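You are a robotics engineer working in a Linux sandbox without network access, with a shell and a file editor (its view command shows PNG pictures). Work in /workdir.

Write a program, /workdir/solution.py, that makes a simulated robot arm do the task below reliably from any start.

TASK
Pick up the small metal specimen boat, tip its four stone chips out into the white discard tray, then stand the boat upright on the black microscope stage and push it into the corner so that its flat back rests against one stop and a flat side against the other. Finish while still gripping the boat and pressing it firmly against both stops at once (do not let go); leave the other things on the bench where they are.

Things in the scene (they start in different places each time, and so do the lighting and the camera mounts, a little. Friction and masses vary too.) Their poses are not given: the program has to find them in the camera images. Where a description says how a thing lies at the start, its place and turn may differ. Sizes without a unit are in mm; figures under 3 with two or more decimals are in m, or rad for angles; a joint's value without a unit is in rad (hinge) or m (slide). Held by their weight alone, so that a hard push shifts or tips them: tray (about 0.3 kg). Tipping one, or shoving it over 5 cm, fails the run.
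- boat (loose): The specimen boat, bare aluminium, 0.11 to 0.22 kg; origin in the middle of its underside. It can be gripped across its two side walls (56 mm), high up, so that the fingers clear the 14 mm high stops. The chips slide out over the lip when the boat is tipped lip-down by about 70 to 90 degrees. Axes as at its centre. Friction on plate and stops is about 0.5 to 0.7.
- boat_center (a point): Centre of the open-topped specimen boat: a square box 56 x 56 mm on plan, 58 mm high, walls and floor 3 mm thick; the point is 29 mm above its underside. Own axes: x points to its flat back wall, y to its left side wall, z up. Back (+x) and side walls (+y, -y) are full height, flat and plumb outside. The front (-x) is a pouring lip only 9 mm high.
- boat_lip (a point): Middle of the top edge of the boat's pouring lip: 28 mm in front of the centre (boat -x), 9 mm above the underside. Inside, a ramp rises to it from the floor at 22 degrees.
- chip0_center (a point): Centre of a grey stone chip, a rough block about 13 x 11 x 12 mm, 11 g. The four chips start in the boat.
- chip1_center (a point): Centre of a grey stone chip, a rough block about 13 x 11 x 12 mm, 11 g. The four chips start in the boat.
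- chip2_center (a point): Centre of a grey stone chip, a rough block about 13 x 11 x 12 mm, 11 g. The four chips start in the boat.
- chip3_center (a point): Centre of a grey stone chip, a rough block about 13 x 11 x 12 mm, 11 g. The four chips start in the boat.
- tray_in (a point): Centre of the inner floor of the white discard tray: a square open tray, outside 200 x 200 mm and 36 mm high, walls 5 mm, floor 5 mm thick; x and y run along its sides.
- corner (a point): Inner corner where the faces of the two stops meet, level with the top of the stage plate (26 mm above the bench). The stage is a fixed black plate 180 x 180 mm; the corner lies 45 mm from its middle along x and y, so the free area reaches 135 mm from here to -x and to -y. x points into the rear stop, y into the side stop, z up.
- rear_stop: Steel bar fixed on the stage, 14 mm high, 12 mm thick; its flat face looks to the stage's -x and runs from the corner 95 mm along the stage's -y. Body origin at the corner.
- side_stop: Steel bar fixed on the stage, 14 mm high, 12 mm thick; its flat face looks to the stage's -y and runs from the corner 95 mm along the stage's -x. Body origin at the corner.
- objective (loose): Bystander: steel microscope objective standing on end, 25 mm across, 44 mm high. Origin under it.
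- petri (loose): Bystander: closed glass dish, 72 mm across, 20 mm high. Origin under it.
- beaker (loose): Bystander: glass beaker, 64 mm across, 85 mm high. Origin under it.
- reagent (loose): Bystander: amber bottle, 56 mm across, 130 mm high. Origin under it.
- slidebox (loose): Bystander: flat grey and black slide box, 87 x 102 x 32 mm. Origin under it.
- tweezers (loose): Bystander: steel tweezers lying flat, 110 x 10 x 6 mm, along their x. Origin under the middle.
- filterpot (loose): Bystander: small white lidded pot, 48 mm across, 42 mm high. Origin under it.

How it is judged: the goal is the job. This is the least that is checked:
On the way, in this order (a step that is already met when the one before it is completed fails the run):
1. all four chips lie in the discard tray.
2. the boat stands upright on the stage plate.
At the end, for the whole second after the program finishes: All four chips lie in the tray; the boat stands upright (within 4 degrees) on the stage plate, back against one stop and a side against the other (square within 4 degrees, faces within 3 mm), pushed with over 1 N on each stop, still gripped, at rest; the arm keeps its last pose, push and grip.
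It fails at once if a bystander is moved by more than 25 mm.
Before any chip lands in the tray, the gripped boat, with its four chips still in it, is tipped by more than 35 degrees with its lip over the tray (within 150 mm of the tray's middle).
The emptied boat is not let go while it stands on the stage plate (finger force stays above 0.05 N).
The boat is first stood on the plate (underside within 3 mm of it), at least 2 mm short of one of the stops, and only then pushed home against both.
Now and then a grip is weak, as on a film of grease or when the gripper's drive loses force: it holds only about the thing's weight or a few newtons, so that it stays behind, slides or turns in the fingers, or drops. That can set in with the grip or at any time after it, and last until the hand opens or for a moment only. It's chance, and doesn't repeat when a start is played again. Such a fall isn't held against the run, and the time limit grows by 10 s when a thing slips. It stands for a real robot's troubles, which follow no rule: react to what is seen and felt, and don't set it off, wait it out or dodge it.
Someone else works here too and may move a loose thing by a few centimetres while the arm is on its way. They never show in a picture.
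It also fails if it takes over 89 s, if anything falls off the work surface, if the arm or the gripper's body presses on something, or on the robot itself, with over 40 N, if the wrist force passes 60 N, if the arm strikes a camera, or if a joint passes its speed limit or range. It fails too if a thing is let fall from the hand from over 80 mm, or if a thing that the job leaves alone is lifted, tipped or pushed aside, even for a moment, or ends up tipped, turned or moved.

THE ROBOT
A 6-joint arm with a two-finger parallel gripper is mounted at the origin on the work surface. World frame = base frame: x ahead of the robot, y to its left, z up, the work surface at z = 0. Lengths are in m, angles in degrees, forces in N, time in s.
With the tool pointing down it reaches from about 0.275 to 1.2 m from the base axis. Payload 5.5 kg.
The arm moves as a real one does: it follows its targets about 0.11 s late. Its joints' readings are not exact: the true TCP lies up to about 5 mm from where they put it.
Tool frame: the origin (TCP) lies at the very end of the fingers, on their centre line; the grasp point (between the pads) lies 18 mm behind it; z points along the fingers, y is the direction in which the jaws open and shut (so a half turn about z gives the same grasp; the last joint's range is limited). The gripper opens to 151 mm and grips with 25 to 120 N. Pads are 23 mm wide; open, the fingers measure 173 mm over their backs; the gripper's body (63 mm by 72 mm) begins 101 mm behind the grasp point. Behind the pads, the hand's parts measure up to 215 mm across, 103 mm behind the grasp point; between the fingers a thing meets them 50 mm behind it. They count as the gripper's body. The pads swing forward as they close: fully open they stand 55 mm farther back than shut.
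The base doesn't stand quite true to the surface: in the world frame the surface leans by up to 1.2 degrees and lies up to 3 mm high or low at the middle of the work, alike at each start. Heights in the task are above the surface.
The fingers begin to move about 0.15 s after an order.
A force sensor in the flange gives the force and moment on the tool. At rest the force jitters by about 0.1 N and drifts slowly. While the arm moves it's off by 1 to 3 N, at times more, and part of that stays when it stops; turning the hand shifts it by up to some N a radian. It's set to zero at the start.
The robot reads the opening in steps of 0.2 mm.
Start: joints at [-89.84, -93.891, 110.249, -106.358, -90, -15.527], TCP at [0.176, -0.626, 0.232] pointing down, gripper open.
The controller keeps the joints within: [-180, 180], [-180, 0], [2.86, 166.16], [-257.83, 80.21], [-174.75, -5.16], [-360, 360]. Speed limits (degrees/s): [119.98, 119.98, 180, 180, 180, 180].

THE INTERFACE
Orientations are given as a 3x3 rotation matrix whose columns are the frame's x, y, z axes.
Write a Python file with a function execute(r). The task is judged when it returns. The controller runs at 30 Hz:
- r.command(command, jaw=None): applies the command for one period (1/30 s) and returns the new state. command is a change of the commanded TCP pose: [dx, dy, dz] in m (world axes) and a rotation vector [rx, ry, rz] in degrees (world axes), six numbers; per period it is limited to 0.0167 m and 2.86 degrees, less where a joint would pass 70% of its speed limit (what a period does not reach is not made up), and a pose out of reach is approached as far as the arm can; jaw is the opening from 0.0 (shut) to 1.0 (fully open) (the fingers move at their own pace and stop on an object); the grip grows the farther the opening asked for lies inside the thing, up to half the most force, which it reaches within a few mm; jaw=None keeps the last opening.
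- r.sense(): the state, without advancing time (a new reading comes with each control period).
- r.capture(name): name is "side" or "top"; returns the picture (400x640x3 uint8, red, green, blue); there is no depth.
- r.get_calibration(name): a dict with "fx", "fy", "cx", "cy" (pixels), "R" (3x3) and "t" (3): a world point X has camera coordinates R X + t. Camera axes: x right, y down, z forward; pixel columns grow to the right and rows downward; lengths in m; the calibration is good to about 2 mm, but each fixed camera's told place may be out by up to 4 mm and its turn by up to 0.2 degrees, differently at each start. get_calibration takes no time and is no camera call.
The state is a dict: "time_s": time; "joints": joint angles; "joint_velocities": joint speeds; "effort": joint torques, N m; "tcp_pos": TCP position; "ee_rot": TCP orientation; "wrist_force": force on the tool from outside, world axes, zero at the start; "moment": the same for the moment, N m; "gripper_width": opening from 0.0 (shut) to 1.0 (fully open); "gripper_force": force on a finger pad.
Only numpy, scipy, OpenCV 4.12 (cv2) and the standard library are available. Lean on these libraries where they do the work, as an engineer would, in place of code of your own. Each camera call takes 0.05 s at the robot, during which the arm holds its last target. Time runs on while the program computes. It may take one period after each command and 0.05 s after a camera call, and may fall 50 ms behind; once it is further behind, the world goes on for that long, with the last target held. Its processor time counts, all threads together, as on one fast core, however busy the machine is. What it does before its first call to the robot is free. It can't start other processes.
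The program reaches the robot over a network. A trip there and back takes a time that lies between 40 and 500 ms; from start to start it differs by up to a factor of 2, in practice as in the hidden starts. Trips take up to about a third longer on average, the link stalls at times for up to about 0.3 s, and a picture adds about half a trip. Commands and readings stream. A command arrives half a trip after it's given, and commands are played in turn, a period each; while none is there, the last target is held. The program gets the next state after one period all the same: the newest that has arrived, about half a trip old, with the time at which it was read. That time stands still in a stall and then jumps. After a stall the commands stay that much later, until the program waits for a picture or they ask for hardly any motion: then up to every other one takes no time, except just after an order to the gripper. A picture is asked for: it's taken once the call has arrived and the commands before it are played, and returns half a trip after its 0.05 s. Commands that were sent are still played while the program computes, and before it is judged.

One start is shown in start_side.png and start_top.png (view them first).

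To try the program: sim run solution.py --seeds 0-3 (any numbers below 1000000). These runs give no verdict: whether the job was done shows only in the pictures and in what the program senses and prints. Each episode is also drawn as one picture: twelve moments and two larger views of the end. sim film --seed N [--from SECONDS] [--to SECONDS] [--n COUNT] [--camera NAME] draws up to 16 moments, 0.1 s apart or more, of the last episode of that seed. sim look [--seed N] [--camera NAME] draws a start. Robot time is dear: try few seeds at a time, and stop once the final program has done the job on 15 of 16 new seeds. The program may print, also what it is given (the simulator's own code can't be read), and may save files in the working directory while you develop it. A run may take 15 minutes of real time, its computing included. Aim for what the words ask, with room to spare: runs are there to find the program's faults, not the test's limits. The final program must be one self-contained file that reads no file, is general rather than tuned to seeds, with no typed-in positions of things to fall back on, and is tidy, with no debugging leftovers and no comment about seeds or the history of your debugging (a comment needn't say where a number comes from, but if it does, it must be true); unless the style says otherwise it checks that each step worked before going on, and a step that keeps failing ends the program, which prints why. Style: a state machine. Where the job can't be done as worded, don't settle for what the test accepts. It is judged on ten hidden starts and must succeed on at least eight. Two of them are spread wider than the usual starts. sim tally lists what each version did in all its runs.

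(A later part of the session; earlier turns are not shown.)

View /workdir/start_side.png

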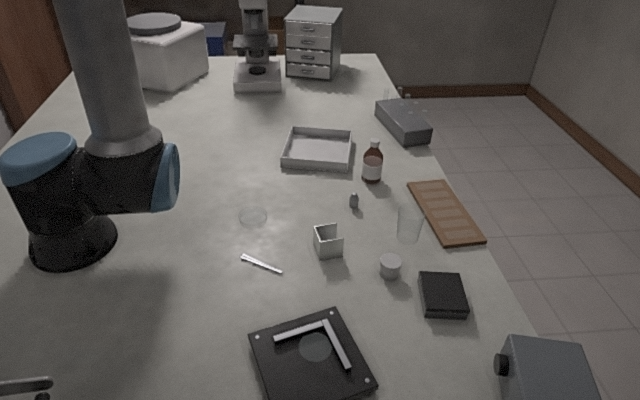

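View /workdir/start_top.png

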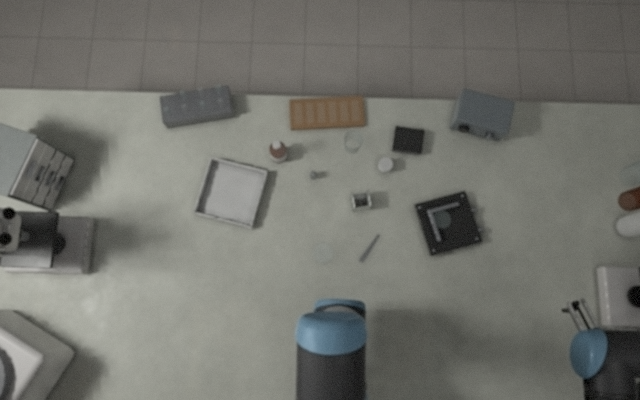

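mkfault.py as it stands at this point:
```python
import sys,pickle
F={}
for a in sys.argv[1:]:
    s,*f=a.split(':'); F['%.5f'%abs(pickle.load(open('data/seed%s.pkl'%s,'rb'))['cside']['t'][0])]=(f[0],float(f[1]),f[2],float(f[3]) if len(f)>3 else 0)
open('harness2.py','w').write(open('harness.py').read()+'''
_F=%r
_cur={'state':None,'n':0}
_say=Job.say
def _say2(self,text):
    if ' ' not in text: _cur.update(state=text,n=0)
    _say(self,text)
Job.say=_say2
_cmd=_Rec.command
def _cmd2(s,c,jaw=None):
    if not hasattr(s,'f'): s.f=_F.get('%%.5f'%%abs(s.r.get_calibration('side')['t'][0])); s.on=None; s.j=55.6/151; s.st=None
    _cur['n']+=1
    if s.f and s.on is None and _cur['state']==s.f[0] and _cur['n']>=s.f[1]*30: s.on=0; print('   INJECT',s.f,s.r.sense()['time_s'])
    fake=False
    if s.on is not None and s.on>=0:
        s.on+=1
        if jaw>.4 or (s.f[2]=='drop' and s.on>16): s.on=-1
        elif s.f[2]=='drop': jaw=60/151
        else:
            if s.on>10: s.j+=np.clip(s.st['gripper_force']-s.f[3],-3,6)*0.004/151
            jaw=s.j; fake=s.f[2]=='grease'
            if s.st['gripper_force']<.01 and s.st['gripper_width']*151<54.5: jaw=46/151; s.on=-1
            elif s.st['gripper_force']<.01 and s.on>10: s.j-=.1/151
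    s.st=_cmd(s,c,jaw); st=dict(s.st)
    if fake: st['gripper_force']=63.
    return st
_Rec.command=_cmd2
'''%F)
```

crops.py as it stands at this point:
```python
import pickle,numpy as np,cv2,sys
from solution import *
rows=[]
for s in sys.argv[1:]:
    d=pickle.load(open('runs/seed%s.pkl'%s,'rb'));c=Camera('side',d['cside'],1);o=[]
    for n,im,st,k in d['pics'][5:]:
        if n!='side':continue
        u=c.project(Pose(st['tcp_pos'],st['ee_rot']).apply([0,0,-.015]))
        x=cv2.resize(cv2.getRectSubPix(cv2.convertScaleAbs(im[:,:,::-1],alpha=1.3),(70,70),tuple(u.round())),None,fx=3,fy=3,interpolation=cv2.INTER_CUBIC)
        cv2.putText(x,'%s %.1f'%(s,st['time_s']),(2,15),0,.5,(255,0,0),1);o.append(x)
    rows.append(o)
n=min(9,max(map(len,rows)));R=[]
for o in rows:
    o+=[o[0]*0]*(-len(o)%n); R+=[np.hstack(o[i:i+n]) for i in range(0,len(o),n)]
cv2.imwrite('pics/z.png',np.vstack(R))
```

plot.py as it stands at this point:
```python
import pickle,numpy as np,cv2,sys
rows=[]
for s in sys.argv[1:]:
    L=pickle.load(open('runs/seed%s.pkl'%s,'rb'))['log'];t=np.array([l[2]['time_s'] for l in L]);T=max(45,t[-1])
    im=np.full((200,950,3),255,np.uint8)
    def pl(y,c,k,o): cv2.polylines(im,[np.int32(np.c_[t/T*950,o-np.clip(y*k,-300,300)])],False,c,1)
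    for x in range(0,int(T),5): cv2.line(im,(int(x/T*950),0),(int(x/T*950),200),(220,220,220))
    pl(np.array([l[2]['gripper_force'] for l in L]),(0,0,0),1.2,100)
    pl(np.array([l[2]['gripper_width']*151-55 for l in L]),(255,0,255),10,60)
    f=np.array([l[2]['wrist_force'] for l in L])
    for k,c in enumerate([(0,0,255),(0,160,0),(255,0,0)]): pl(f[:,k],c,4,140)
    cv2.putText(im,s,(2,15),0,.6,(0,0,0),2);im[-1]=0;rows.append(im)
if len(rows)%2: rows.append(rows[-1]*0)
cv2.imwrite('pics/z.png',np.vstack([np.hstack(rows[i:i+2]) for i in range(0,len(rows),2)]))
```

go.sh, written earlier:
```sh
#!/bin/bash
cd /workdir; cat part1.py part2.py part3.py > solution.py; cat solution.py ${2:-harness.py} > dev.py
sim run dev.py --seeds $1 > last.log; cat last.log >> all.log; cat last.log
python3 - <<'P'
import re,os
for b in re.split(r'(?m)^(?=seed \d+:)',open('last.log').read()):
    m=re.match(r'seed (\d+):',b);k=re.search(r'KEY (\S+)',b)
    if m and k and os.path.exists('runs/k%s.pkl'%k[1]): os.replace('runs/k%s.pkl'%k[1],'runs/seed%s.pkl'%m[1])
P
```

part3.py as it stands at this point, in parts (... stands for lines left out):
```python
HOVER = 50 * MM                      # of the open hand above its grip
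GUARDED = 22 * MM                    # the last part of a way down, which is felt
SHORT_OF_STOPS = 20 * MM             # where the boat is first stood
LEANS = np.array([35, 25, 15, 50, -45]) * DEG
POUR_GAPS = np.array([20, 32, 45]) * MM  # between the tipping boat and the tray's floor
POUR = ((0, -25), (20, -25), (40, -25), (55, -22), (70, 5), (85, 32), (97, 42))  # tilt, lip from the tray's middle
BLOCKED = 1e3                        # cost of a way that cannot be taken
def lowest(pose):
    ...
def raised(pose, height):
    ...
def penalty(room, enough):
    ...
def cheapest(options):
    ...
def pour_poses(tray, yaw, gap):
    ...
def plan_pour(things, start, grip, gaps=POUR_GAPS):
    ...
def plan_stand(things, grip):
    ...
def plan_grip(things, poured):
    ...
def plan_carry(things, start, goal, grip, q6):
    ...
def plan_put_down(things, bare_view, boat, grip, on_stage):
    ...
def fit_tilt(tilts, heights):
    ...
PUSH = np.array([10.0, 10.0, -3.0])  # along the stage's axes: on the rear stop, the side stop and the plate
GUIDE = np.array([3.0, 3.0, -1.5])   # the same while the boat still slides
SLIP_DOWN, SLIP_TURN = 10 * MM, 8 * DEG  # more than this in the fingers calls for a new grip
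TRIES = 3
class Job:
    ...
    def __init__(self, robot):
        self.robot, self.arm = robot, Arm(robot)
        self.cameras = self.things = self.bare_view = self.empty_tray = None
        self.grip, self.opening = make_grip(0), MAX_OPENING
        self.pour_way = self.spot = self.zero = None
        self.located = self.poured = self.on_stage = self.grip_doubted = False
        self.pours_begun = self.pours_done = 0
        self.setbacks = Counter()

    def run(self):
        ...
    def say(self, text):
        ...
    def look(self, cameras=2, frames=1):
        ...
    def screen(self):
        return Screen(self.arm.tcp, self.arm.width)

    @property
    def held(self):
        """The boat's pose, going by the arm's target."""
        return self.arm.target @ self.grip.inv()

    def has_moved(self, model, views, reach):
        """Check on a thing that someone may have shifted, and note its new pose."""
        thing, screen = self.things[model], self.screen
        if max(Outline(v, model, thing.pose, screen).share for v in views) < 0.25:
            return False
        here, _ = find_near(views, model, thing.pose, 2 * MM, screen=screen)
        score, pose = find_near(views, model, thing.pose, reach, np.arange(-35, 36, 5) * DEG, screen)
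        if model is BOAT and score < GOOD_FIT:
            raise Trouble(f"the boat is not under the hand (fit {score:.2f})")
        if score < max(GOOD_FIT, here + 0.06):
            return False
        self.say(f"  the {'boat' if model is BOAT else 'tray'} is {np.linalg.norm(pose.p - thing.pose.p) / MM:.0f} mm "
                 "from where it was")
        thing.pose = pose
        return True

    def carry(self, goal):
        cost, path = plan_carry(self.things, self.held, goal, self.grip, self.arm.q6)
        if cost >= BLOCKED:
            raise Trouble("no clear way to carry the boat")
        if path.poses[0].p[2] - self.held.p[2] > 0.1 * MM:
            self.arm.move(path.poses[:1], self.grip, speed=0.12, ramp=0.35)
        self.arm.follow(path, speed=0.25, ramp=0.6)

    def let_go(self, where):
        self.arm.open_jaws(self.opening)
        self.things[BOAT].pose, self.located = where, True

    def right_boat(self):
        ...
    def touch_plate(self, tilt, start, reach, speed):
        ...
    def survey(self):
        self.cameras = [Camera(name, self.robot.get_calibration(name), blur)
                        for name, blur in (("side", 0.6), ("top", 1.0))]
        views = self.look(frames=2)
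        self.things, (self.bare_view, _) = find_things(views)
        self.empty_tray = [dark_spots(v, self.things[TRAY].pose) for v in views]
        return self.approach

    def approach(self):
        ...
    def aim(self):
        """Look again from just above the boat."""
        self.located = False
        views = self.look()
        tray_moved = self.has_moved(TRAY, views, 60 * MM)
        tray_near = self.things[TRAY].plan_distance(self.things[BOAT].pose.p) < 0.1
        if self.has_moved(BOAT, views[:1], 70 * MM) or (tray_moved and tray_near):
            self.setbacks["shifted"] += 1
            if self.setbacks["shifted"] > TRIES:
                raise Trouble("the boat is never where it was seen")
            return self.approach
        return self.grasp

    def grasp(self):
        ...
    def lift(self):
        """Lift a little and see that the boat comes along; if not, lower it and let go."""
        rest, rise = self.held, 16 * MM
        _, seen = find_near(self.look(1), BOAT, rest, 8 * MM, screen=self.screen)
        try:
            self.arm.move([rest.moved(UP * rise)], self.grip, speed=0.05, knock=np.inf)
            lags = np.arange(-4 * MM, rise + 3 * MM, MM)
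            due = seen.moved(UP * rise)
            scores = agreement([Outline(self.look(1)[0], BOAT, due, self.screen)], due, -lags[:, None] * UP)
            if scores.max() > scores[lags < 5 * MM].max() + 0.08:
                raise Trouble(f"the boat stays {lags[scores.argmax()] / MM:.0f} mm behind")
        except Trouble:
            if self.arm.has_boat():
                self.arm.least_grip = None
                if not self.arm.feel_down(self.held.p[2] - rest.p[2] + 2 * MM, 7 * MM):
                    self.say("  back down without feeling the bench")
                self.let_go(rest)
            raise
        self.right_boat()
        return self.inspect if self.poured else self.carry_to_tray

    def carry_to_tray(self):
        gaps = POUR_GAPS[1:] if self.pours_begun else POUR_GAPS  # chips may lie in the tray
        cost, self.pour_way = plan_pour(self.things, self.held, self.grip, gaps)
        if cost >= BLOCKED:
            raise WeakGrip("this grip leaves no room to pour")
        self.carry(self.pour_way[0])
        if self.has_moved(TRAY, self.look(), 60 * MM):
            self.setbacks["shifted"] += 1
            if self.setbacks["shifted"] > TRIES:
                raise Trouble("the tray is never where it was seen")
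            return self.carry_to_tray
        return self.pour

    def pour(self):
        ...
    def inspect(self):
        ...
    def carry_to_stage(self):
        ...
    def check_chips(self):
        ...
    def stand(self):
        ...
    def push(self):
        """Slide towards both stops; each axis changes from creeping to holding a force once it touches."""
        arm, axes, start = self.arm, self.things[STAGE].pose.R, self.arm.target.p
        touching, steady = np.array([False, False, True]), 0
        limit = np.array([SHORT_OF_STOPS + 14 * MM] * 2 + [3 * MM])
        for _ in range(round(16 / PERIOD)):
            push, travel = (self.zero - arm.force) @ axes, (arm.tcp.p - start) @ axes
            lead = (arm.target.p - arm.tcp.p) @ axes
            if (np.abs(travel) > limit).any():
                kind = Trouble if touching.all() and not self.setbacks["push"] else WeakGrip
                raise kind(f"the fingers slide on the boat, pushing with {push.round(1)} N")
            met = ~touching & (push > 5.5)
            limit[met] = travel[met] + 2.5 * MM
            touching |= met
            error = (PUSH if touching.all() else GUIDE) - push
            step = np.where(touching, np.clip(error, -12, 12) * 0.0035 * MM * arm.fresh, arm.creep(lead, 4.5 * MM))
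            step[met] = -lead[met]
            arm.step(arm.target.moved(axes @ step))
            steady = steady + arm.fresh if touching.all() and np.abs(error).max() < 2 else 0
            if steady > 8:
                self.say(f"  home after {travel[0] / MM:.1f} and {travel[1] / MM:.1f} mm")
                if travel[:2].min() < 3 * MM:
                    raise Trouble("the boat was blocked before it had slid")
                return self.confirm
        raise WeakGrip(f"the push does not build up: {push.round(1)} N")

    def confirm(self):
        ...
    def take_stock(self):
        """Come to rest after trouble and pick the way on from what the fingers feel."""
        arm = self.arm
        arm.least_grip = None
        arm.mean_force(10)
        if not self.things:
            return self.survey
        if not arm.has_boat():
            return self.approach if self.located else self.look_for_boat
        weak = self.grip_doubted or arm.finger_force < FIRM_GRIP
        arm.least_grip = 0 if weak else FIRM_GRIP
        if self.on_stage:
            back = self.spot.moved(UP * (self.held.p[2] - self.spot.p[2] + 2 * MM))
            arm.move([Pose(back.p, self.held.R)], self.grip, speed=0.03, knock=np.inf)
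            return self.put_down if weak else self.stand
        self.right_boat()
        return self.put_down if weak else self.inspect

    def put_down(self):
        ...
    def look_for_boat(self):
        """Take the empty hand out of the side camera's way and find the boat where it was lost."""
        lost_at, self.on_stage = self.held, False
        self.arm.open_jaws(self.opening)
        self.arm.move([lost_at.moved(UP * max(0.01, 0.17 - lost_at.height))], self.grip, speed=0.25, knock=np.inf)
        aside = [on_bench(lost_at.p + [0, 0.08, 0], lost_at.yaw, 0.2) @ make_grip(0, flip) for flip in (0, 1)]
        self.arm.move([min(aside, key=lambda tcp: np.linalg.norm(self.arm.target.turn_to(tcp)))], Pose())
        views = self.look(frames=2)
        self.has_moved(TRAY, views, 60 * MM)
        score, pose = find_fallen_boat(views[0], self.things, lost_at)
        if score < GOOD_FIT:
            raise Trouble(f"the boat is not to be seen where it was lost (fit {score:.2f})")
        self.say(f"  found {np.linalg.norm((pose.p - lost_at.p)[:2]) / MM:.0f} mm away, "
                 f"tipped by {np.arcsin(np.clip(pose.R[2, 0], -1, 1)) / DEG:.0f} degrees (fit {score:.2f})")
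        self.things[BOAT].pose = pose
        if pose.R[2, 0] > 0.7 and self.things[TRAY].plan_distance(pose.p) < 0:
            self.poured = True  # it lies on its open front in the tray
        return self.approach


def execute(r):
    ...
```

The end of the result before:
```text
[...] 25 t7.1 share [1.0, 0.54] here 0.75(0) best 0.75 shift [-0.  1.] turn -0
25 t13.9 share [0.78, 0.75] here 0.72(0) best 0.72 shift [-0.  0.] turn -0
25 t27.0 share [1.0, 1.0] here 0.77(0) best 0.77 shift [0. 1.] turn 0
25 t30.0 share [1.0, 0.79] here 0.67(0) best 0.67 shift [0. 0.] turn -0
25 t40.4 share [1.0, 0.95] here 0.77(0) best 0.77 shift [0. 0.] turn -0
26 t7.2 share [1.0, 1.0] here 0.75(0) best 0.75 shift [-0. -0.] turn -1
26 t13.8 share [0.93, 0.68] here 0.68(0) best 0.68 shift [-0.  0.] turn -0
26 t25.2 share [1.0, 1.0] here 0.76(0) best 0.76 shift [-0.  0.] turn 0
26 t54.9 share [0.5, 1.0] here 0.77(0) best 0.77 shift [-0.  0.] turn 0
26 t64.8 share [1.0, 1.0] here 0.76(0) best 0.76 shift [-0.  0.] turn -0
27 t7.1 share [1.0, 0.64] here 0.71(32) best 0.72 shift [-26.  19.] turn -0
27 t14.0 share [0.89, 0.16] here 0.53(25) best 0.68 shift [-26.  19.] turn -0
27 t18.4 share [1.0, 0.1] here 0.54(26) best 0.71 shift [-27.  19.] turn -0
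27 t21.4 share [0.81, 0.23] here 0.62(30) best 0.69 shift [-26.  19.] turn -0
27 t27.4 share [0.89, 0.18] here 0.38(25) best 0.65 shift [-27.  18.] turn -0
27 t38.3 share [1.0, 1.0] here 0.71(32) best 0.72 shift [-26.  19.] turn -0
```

```bash
cd /workdir; python3 - <<'E'
t=open('part3.py').read()
def rep(a,b):
    global t
    assert a in t,a
    t=t.replace(a,b)
rep('''        if max(Outline(v, model, thing.pose, screen).share for v in views) < 0.25:
            return False
        here, _ = find_near(views, model, thing.pose, 2 * MM, screen=screen)
''','''        if not self.can_see(model, views):
            return False
        here, _ = search(views, model, [thing.pose], along_bench(grid(3 * MM, MM)), screen)
''')
rep('''        if score < max(GOOD_FIT, here + 0.06):
            return False
        self.say(f"  the {'boat' if model is BOAT else 'tray'} is {np.linalg.norm(pose.p - thing.pose.p) / MM:.0f} mm "
                 "from where it was")
''','''        shift, turn = np.linalg.norm(pose.p - thing.pose.p), np.linalg.norm(thing.pose.turn_to(pose))
        if score < max(GOOD_FIT, here + 0.05) or (shift < 3 * MM and turn < 6 * DEG):
            return False
        self.say(f"  the {'boat' if model is BOAT else 'tray'} is {shift / MM:.0f} mm from where it was")
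        self.setbacks["shifts"] += 1
''')
rep('''        thing.pose = pose
        return True
''','''        thing.pose = pose
        if self.setbacks["shifts"] > 2 * TRIES:
            raise Trouble("things are never where they were seen")
        return True
''')
rep('''            self.setbacks["shifted"] += 1
            if self.setbacks["shifted"] > TRIES:
                raise Trouble("the boat is never where it was seen")
''','')
rep('''            self.setbacks["shifted"] += 1
            if self.setbacks["shifted"] > TRIES:
                raise Trouble("the tray is never where it was seen")
''','')
rep('''    def has_moved(self''','''    def can_see(self, model, views):
        return any(Outline(v, model, self.things[model].pose, self.screen).share > 0.3 for v in views)

    def has_moved(self''')
rep('''        self.located = self.poured = self.on_stage = self.grip_doubted = False
''','''        self.boat_is = None  # while it is out of the hand: "seen" at its noted pose, "put" there, or "lost"
        self.poured = self.fell = self.on_stage = self.grip_doubted = False
''')
rep("self.things[BOAT].pose, self.located = where, True",'self.things[BOAT].pose, self.boat_is = where, "put"')
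rep('''        self.located = False
        views = self.look()
''','''        views = self.look()
        if self.boat_is == "put" and not self.can_see(BOAT, views[:1]):
            return self.look_for_boat
        self.boat_is = "lost"
''')
rep('''(tray_moved and tray_near):
''','''(tray_moved and tray_near):
            self.boat_is = "seen"
''')
rep("return self.approach if self.located else self.look_for_boat",'return self.look_for_boat if self.boat_is == "lost" else self.approach')
rep('''for v in views]
        return self.approach''','''for v in views]
        self.boat_is = "seen"
        return self.approach''')
rep('''        self.things[BOAT].pose = pose
        if pose.R[2, 0]''','''        self.fell |= self.boat_is == "lost"
        self.things[BOAT].pose, self.boat_is = pose, "seen"
        if pose.R[2, 0]''')
rep('''            if scores.max() > scores[lags < 5 * MM].max() + 0.08:
''','''            # Shadows and the tray's rim can mimic a boat left standing, so the picture may object only once.
            if scores.max() > scores[lags < 5 * MM].max() + 0.08 and not self.setbacks["left behind"]:
                self.setbacks["left behind"] += 1
''')
rep('''        return self.inspect if self.poured else self.carry_to_tray

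    def carry_to_tray''','''        if not self.poured:
            return self.carry_to_tray
        return self.inspect if self.fell else self.carry_to_stage

    def carry_to_tray''')
rep('''        self.arm.open_jaws(self.opening)
        self.things[BOAT].pose, self.boat_is = where, "put"''','''        self.arm.open_jaws(self.opening)
        self.things[BOAT].pose, self.boat_is, self.fell = where, "put", False''')
rep("TRIES = 3","TRIES = 4")
rep("SHORT_OF_STOPS + 14 * MM","SHORT_OF_STOPS + 16 * MM")
rep("self.arm.follow(path, speed=0.25, ramp=0.6)","self.arm.follow(path, speed=0.25 if self.poured else 0.18, ramp=0.6)")
open('part3.py','w').write(t)
E
python3 mkfault.py 28:grasp:2.6:grease:0.4 29:pour:0.5:grease:2.5 30:stand:0.3:drive:1.5 31:pour:2.5:drop 32:pour:0.3:grease:1.2 33:push:5.5:drive:3; ./go.sh 28-33 harness2.py | grep -v -E "KEY|printed|drawn|s  (survey|aim|grasp|check_chips|confirm|take_stock|approach)$"
```

```text
seed 28: ran (45.69 s, 4.19 s of it while the program computed)
  peaks (forces smoothed over 0.04 s; joint_speed as a share of its limit): {'wrist_N': 12.42, 'joint_speed': 0.51}
      0.0 s    lean 35 degrees, opening 92 mm
     10.1 s  lift
     11.1 s  carry_to_tray
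     15.2 s  pour
     21.6 s  inspect
     24.7 s    the boat sits -2 mm low and -1 degrees turned (fit 0.68)
     24.7 s  carry_to_stage
     27.0 s    about 4.7 chips in the tray
     27.0 s  stand
     34.9 s    flat at -0.5 degrees, 0.2 mm above the plate as seen
     34.9 s  push
     43.9 s    home after 24.4 and 10.8 mm
     44.3 s  DONE: 8.3 N on the rear stop, 9.5 N on the side stop, 3.6 N on the plate, grip 64 N
seed 29: ran (61.36 s, 6.41 s of it while the program computed)
  peaks (forces smoothed over 0.04 s; joint_speed as a share of its limit): {'wrist_N': 26.74, 'joint_speed': 0.56}
      0.0 s    lean 25 degrees, opening 92 mm
      9.9 s  lift
     10.9 s  carry_to_tray
     14.2 s  pour
       INJECT ('pour', 0.5, 'grease', 2.5) 14.975
     20.8 s  inspect
     22.7 s    the boat sits 26 mm low and 49 degrees turned (fit 0.54)
     22.7 s  inspect failed: the boat has slipped in the fingers
     24.7 s  put_down
     27.1 s  put_down failed: the hand ran into something
     27.5 s  put_down
     29.7 s  put_down failed: the hand ran into something
     30.0 s  put_down
     33.0 s    lean 35 degrees, opening 92 mm
     35.6 s    the boat is 64 mm from where it was
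     35.6 s    lean 35 degrees, opening 92 mm
     41.3 s  grasp failed: no firm grip: 8 N at 48.5 mm
     41.6 s  look_for_boat
     44.3 s    found 4 mm away, tipped by -89 degrees (fit 0.67)
     44.3 s    lean -45 degrees, opening 92 mm
     51.2 s  lift
     54.4 s  carry_to_tray
     54.4 s  carry_to_tray failed: this grip leaves no room to pour
     54.7 s  put_down
     57.1 s  put_down failed: the hand ran into something
     57.5 s  put_down
     60.0 s  put_down failed: the hand ran into something
     60.0 s  GIVING UP: put_down failed 4 times
seed 30: ran (65.07 s, 4.59 s of it while the program computed)
  peaks (forces smoothed over 0.04 s; joint_speed as a share of its limit): {'wrist_N': 13.09, 'joint_speed': 0.44}
      0.0 s    lean 35 degrees, opening 92 mm
     10.4 s  lift
     11.5 s  carry_to_tray
     15.2 s  pour
     22.0 s  inspect
     24.0 s    the boat sits -2 mm low and 0 degrees turned (fit 0.66)
     24.0 s  carry_to_stage
     26.4 s    about 5.1 chips in the tray
     26.4 s  stand
       INJECT ('stand', 0.3, 'drive', 1.5) 27.4667
     27.7 s  stand failed: finger force fell to 20 N at 55.8 mm
     28.7 s  put_down
     37.1 s    down without feeling the bench
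     37.6 s    lean 35 degrees, opening 92 mm
     42.6 s  lift
     43.7 s  carry_to_stage
     46.2 s    about 5.2 chips in the tray
     46.2 s  stand
     54.4 s    flat at -0.2 degrees, 0.5 mm above the plate as seen
     54.4 s  push
     63.2 s    home after 21.9 and 10.5 mm
     63.7 s  DONE: 8.4 N on the rear stop, 9.8 N on the side stop, 3.5 N on the plate, grip 63 N
seed 31: ran (55.85 s, 5.62 s of it while the program computed)
  peaks (forces smoothed over 0.04 s; joint_speed as a share of its limit): {'wrist_N': 12.21, 'joint_speed': 0.52}; upsets: ['tray was moved 18 mm at 13.2 s']
      0.0 s    lean 35 degrees, opening 92 mm
     10.0 s  lift
     11.2 s  carry_to_tray
     14.7 s    the tray is 18 mm from where it was
     14.7 s  carry_to_tray
     16.0 s  pour
       INJECT ('pour', 2.5, 'drop', 0) 18.8417
     19.1 s  pour failed: finger force fell to 0 N at 57.3 mm
     19.4 s  look_for_boat
     22.0 s    found 16 mm away, tipped by 89 degrees (fit 0.68)
     22.0 s    lean 50 degrees, opening 92 mm
     28.0 s  lift
     31.1 s  inspect
     33.1 s    the boat sits -4 mm low and -0 degrees turned (fit 0.68)
     33.1 s  carry_to_stage
     36.0 s    about 4.6 chips in the tray
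     36.0 s  stand
     44.6 s    flat at -0.2 degrees, -3.6 mm above the plate as seen
     44.6 s  push
     54.0 s    home after 26.3 and 14.2 mm
     54.5 s  DONE: 8.5 N on the rear stop, 9.5 N on the side stop, 3.3 N on the plate, grip 63 N
seed 32: stopped at 31.27 s: the force at the wrist passed 60 N (31.27 s, 6.77 s of it while the program computed)
  peaks (forces smoothed over 0.04 s; joint_speed as a share of its limit): {'wrist_N': 64.21, 'joint_speed': 0.58}
      0.0 s    lean 25 degrees, opening 92 mm
      9.8 s  lift
     10.8 s  carry_to_tray
     14.5 s  pour
       INJECT ('pour', 0.3, 'grease', 1.2) 15.0833
     20.7 s  pour failed: finger force fell to 0 N at 54.2 mm
     21.0 s  look_for_boat
     23.4 s    found 68 mm away, tipped by -89 degrees (fit 0.66)
     23.4 s    lean -45 degrees, opening 106 mm
     27.1 s    the boat is 6 mm from where it was
     27.1 s    lean -45 degrees, opening 106 mm
seed 33: ran (103.44 s, 5.05 s of it while the program computed)
  peaks (forces smoothed over 0.04 s; joint_speed as a share of its limit): {'wrist_N': 18.5, 'joint_speed': 0.58}; upsets: ['tray was moved 18 mm at 6.5 s']
      0.0 s    lean 35 degrees, opening 92 mm
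      6.8 s    the tray is 18 mm from where it was
      6.8 s    lean 35 degrees, opening 92 mm
     11.9 s  lift
     12.7 s    back down without feeling the bench
     13.1 s  lift failed: finger force fell to 11 N at 55.8 mm
     13.5 s    lean 35 degrees, opening 92 mm
     18.3 s  lift
     19.4 s  carry_to_tray
     22.1 s  pour
     28.5 s  inspect
     30.3 s    the boat sits 3 mm low and -0 degrees turned (fit 0.56)
     30.3 s  carry_to_stage
     32.7 s    about 4.1 chips in the tray
     32.7 s  stand
     40.9 s    flat at -0.7 degrees, -1.5 mm above the plate as seen
     40.9 s  push
       INJECT ('push', 5.5, 'drive', 3.0) 46.325
     46.5 s  push failed: finger force fell to 45 N at 55.3 mm
     48.4 s  put_down
     56.7 s    lean 35 degrees, opening 92 mm
     58.7 s    the boat is 8 mm from where it was
     58.7 s    lean 35 degrees, opening 92 mm
     63.9 s  lift
     65.0 s  carry_to_stage
     67.6 s    about 4.1 chips in the tray
     67.6 s  stand
     77.3 s    flat at 3.4 degrees, 3.0 mm above the plate as seen
     77.3 s  stand failed: the boat stands no lower than it did on an edge
     78.3 s  stand
     85.5 s    flat at 3.4 degrees, 3.0 mm above the plate as seen
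     85.5 s  stand failed: the boat stands no lower than it did on an edge
     86.5 s  stand
     93.8 s    flat at 3.4 degrees, 3.0 mm above the plate as seen
     93.8 s  stand failed: the boat stands no lower than it did on an edge
     94.8 s  stand
    102.0 s    flat at 3.4 degrees, 3.0 mm above the plate as seen
    102.0 s  stand failed: the boat stands no lower than it did on an edge
    102.0 s  GIVING UP: stand failed 4 times
6 run
```

```bash
cd /workdir; python3 crops.py 29 32 33;cp pics/z.png pics/z2.png; sim film --seed 32 --from 15.5 --to 31.2 --n 12 --camera side; sim film --seed 29 --from 16 --to 31 --n 12 --camera side; python3 plot.py 29 32 33 30
```

View /workdir/pics/z2.png

View /workdir/pics/z.png

```text
picture: /workdir/pics/part_1_32.png
picture: /workdir/pics/part_2_29.png
Traceback (most recent call last):
  File "/workdir/crops.py", line 5, in <module>
    d=pickle.load(open('runs/seed%s.pkl'%s,'rb'));c=Camera('side',d['cside'],1);o=[]
                  ~~~~^^^^^^^^^^^^^^^^^^^^^^^^^^
FileNotFoundError: [Errno 2] No such file or directory: 'runs/seed32.pkl'
Traceback (most recent call last):
  File "/workdir/plot.py", line 4, in <module>
    L=pickle.load(open('runs/seed%s.pkl'%s,'rb'))['log'];t=np.array([l[2]['time_s'] for l in L]);T=max(45,t[-1])
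                  ~~~~^^^^^^^^^^^^^^^^^^^^^^^^^^
FileNotFoundError: [Errno 2] No such file or directory: 'runs/seed32.pkl'
```

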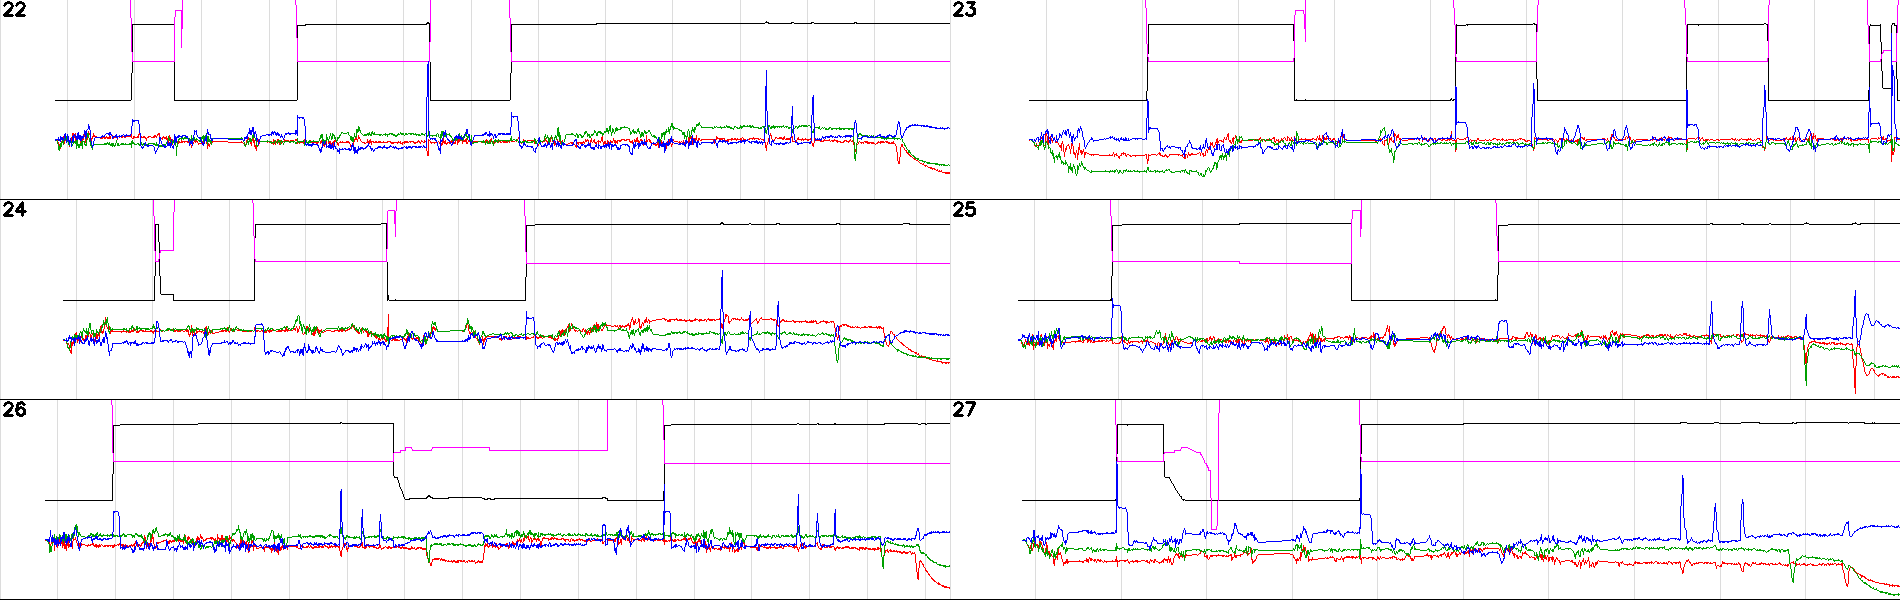

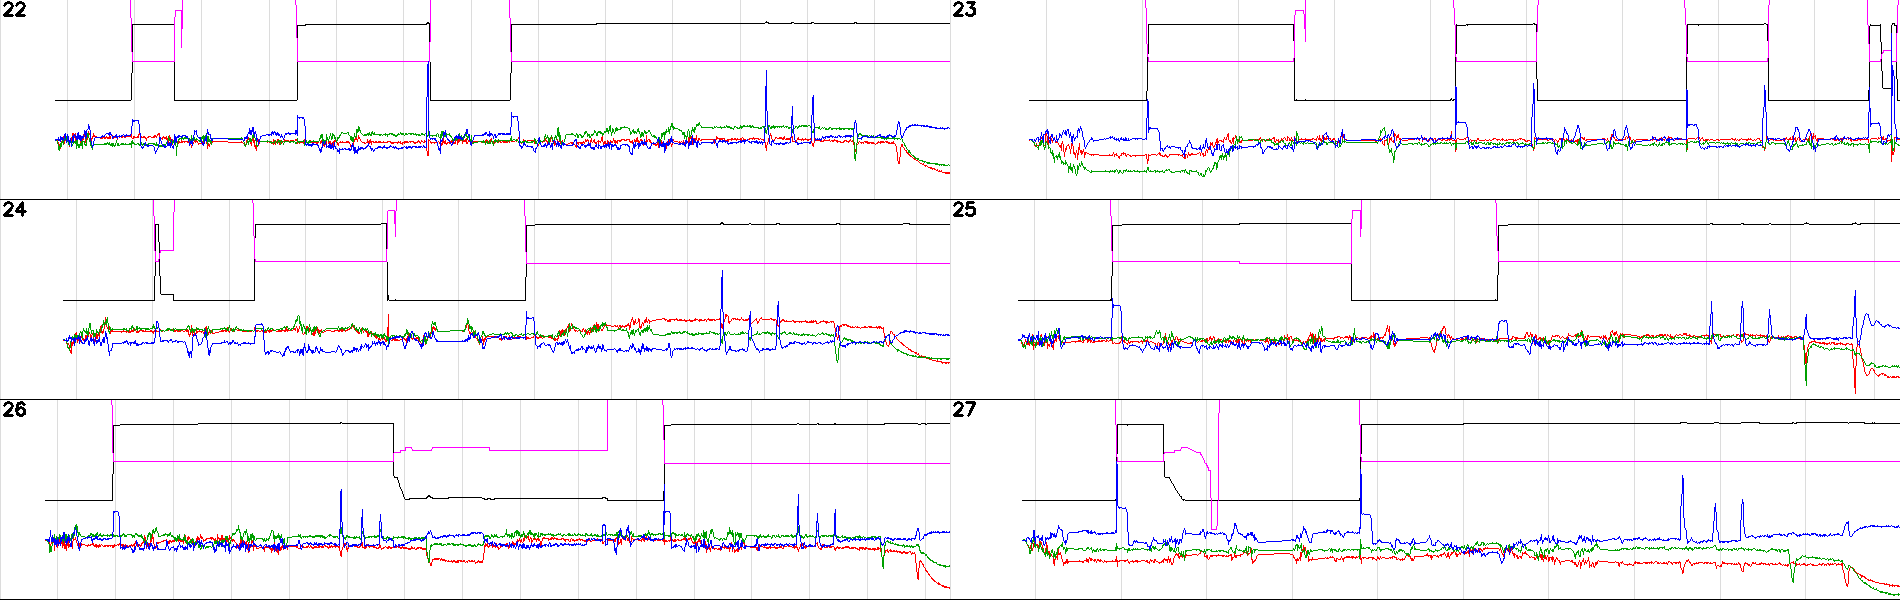

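```bash
cd /workdir; python3 crops.py 29 33;cp pics/z.png pics/z2.png; python3 plot.py 29 33
```

View /workdir/pics/z2.png

View /workdir/pics/z.png

View /workdir/pics/part_1_32.png

View /workdir/pics/part_2_29.png

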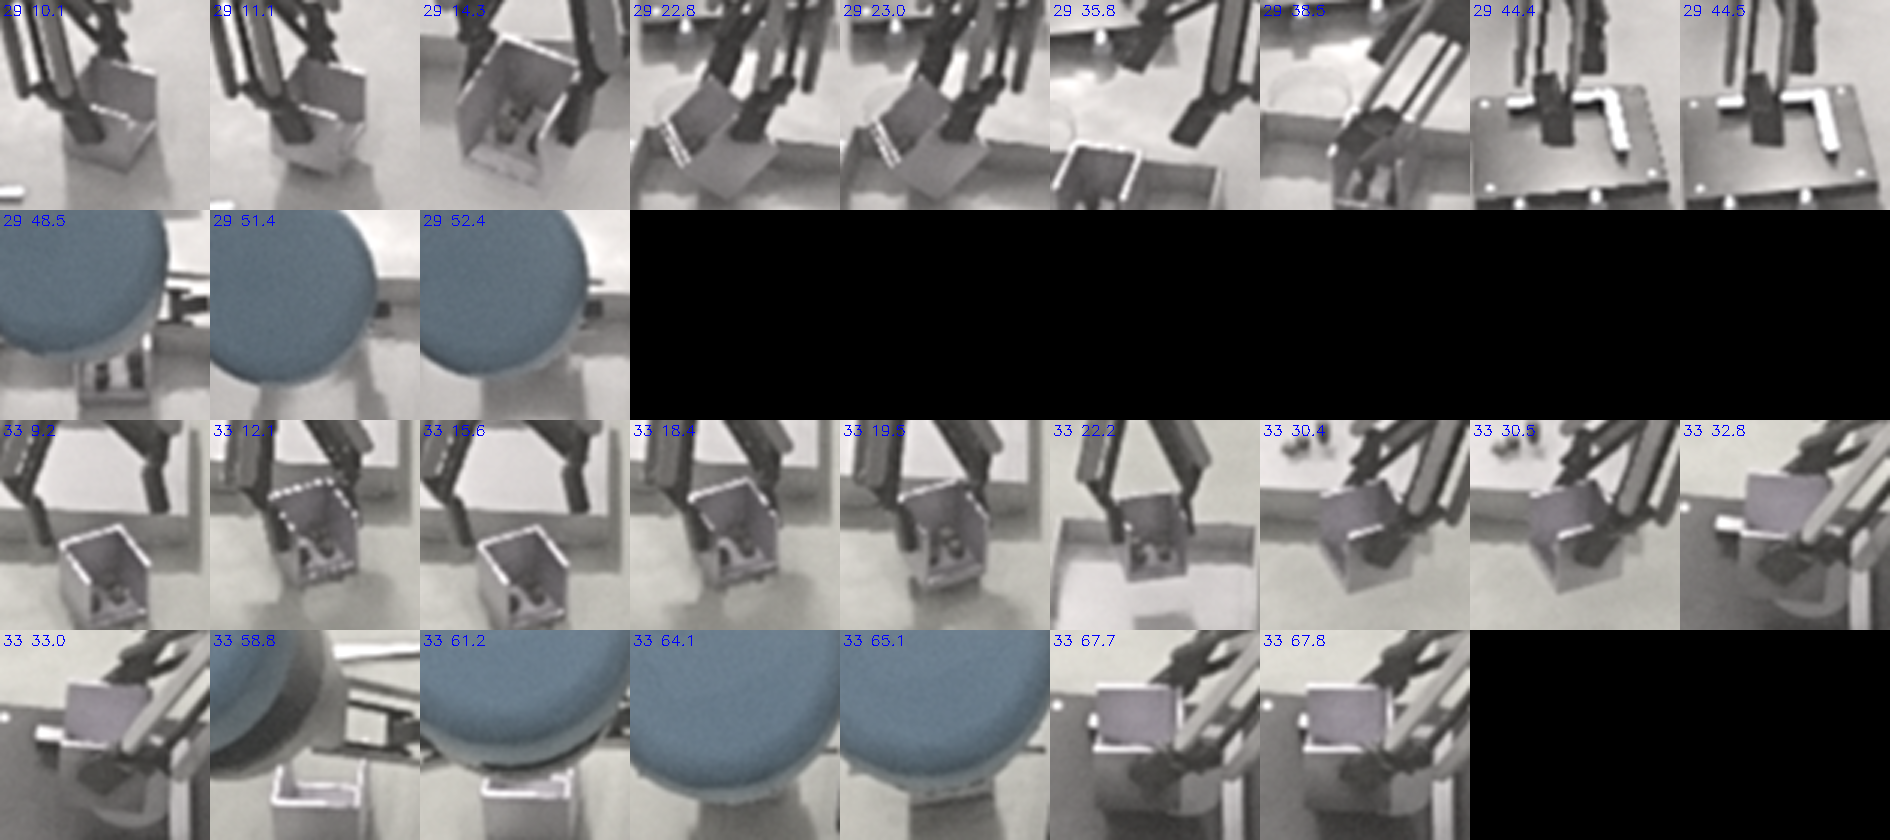

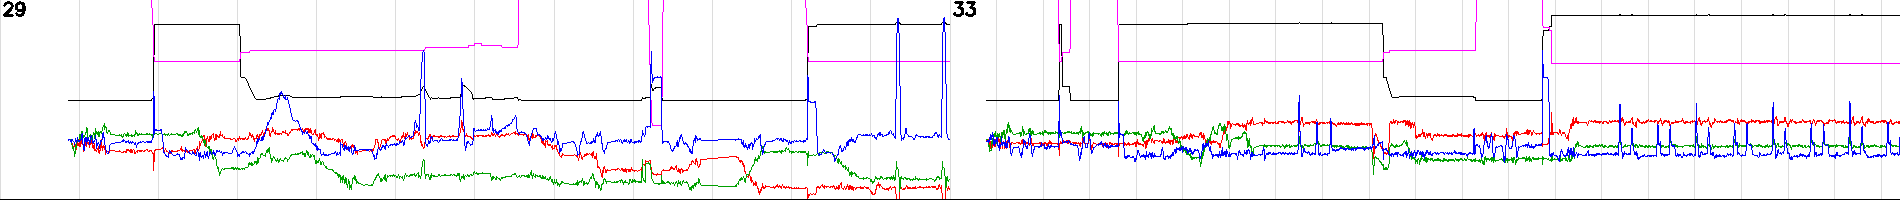

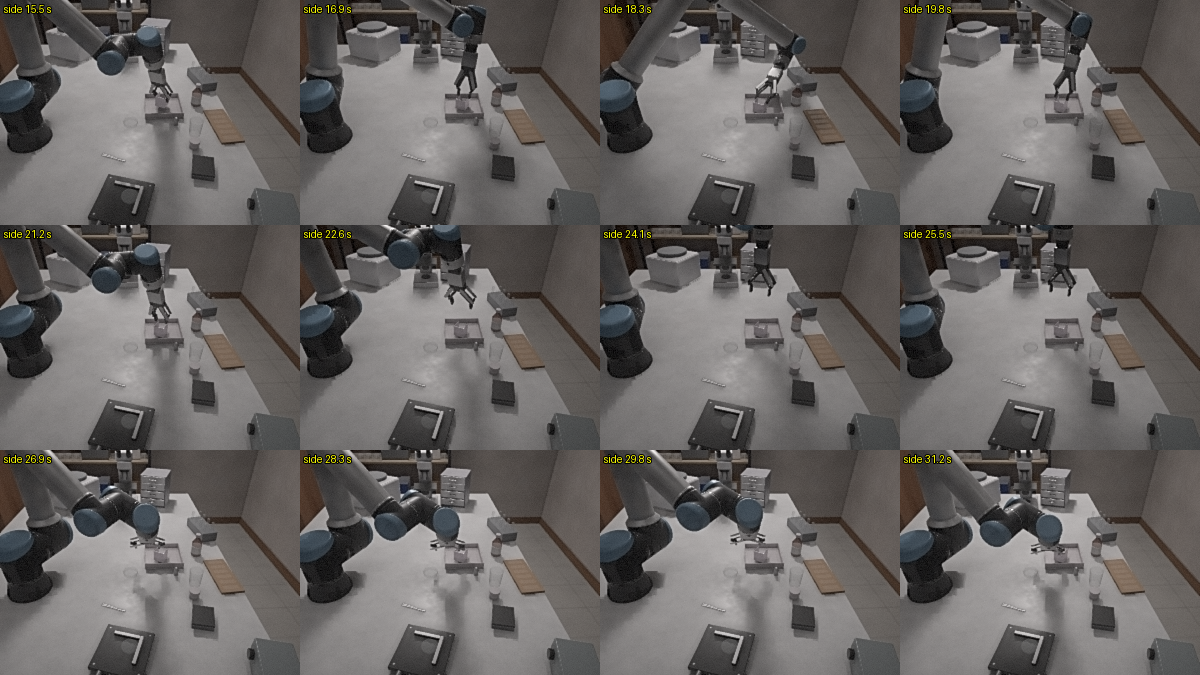

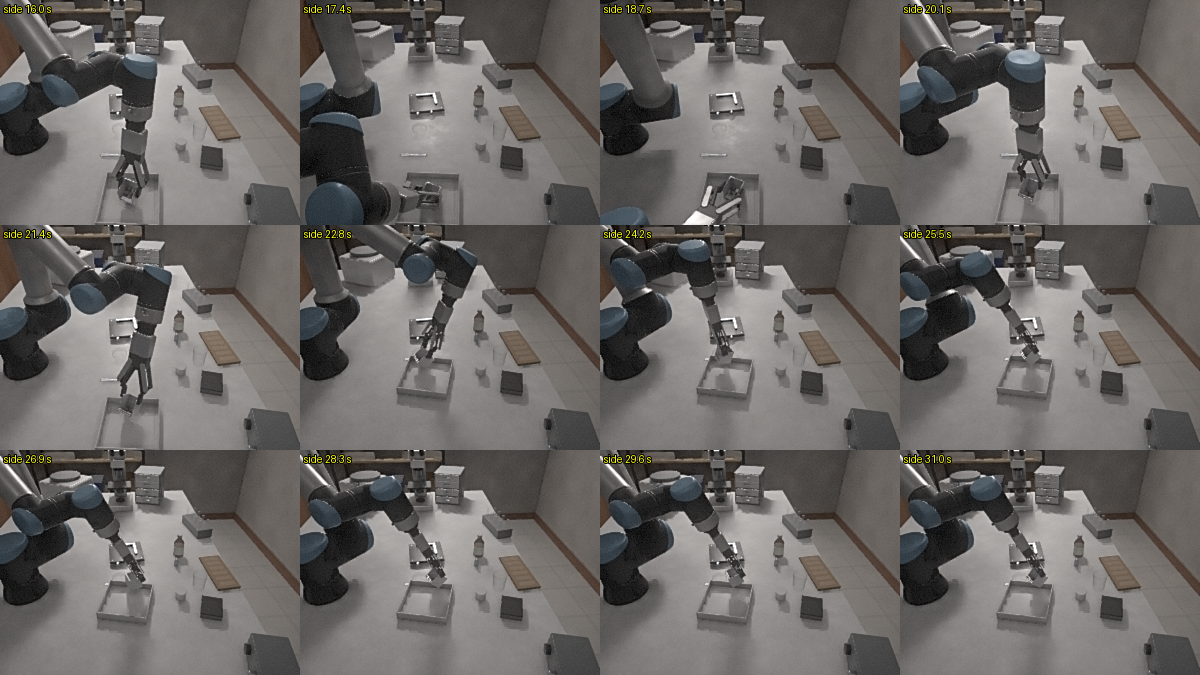

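```bash
cd /workdir; sim film --seed 32 --from 24 --to 31.2 --n 2 --camera side; sim film --seed 32 --from 24 --to 31.2 --n 2 --camera top; python3 - <<'E'
import cv2,glob,os,numpy as np
f=sorted(glob.glob('pics/part_*_32.png'),key=os.path.getmtime)[-2:]
a,b=[cv2.imread(x) for x in f];print(a.shape,b.shape)
o=[a[150:270,260:420],a[150:270,860:1020],b[110:230,160:320],b[110:230,760:920]]
cv2.imwrite('pics/z.png',cv2.convertScaleAbs(cv2.resize(np.vstack([np.hstack(o[:2]),np.hstack(o[2:])]),None,fx=5,fy=5,interpolation=cv2.INTER_CUBIC),alpha=2))
E
```

View /workdir/pics/z.png

```text
picture: /workdir/pics/part_3_32.png
picture: /workdir/pics/part_4_32.png
(450, 1200, 3) (450, 1200, 3)
```

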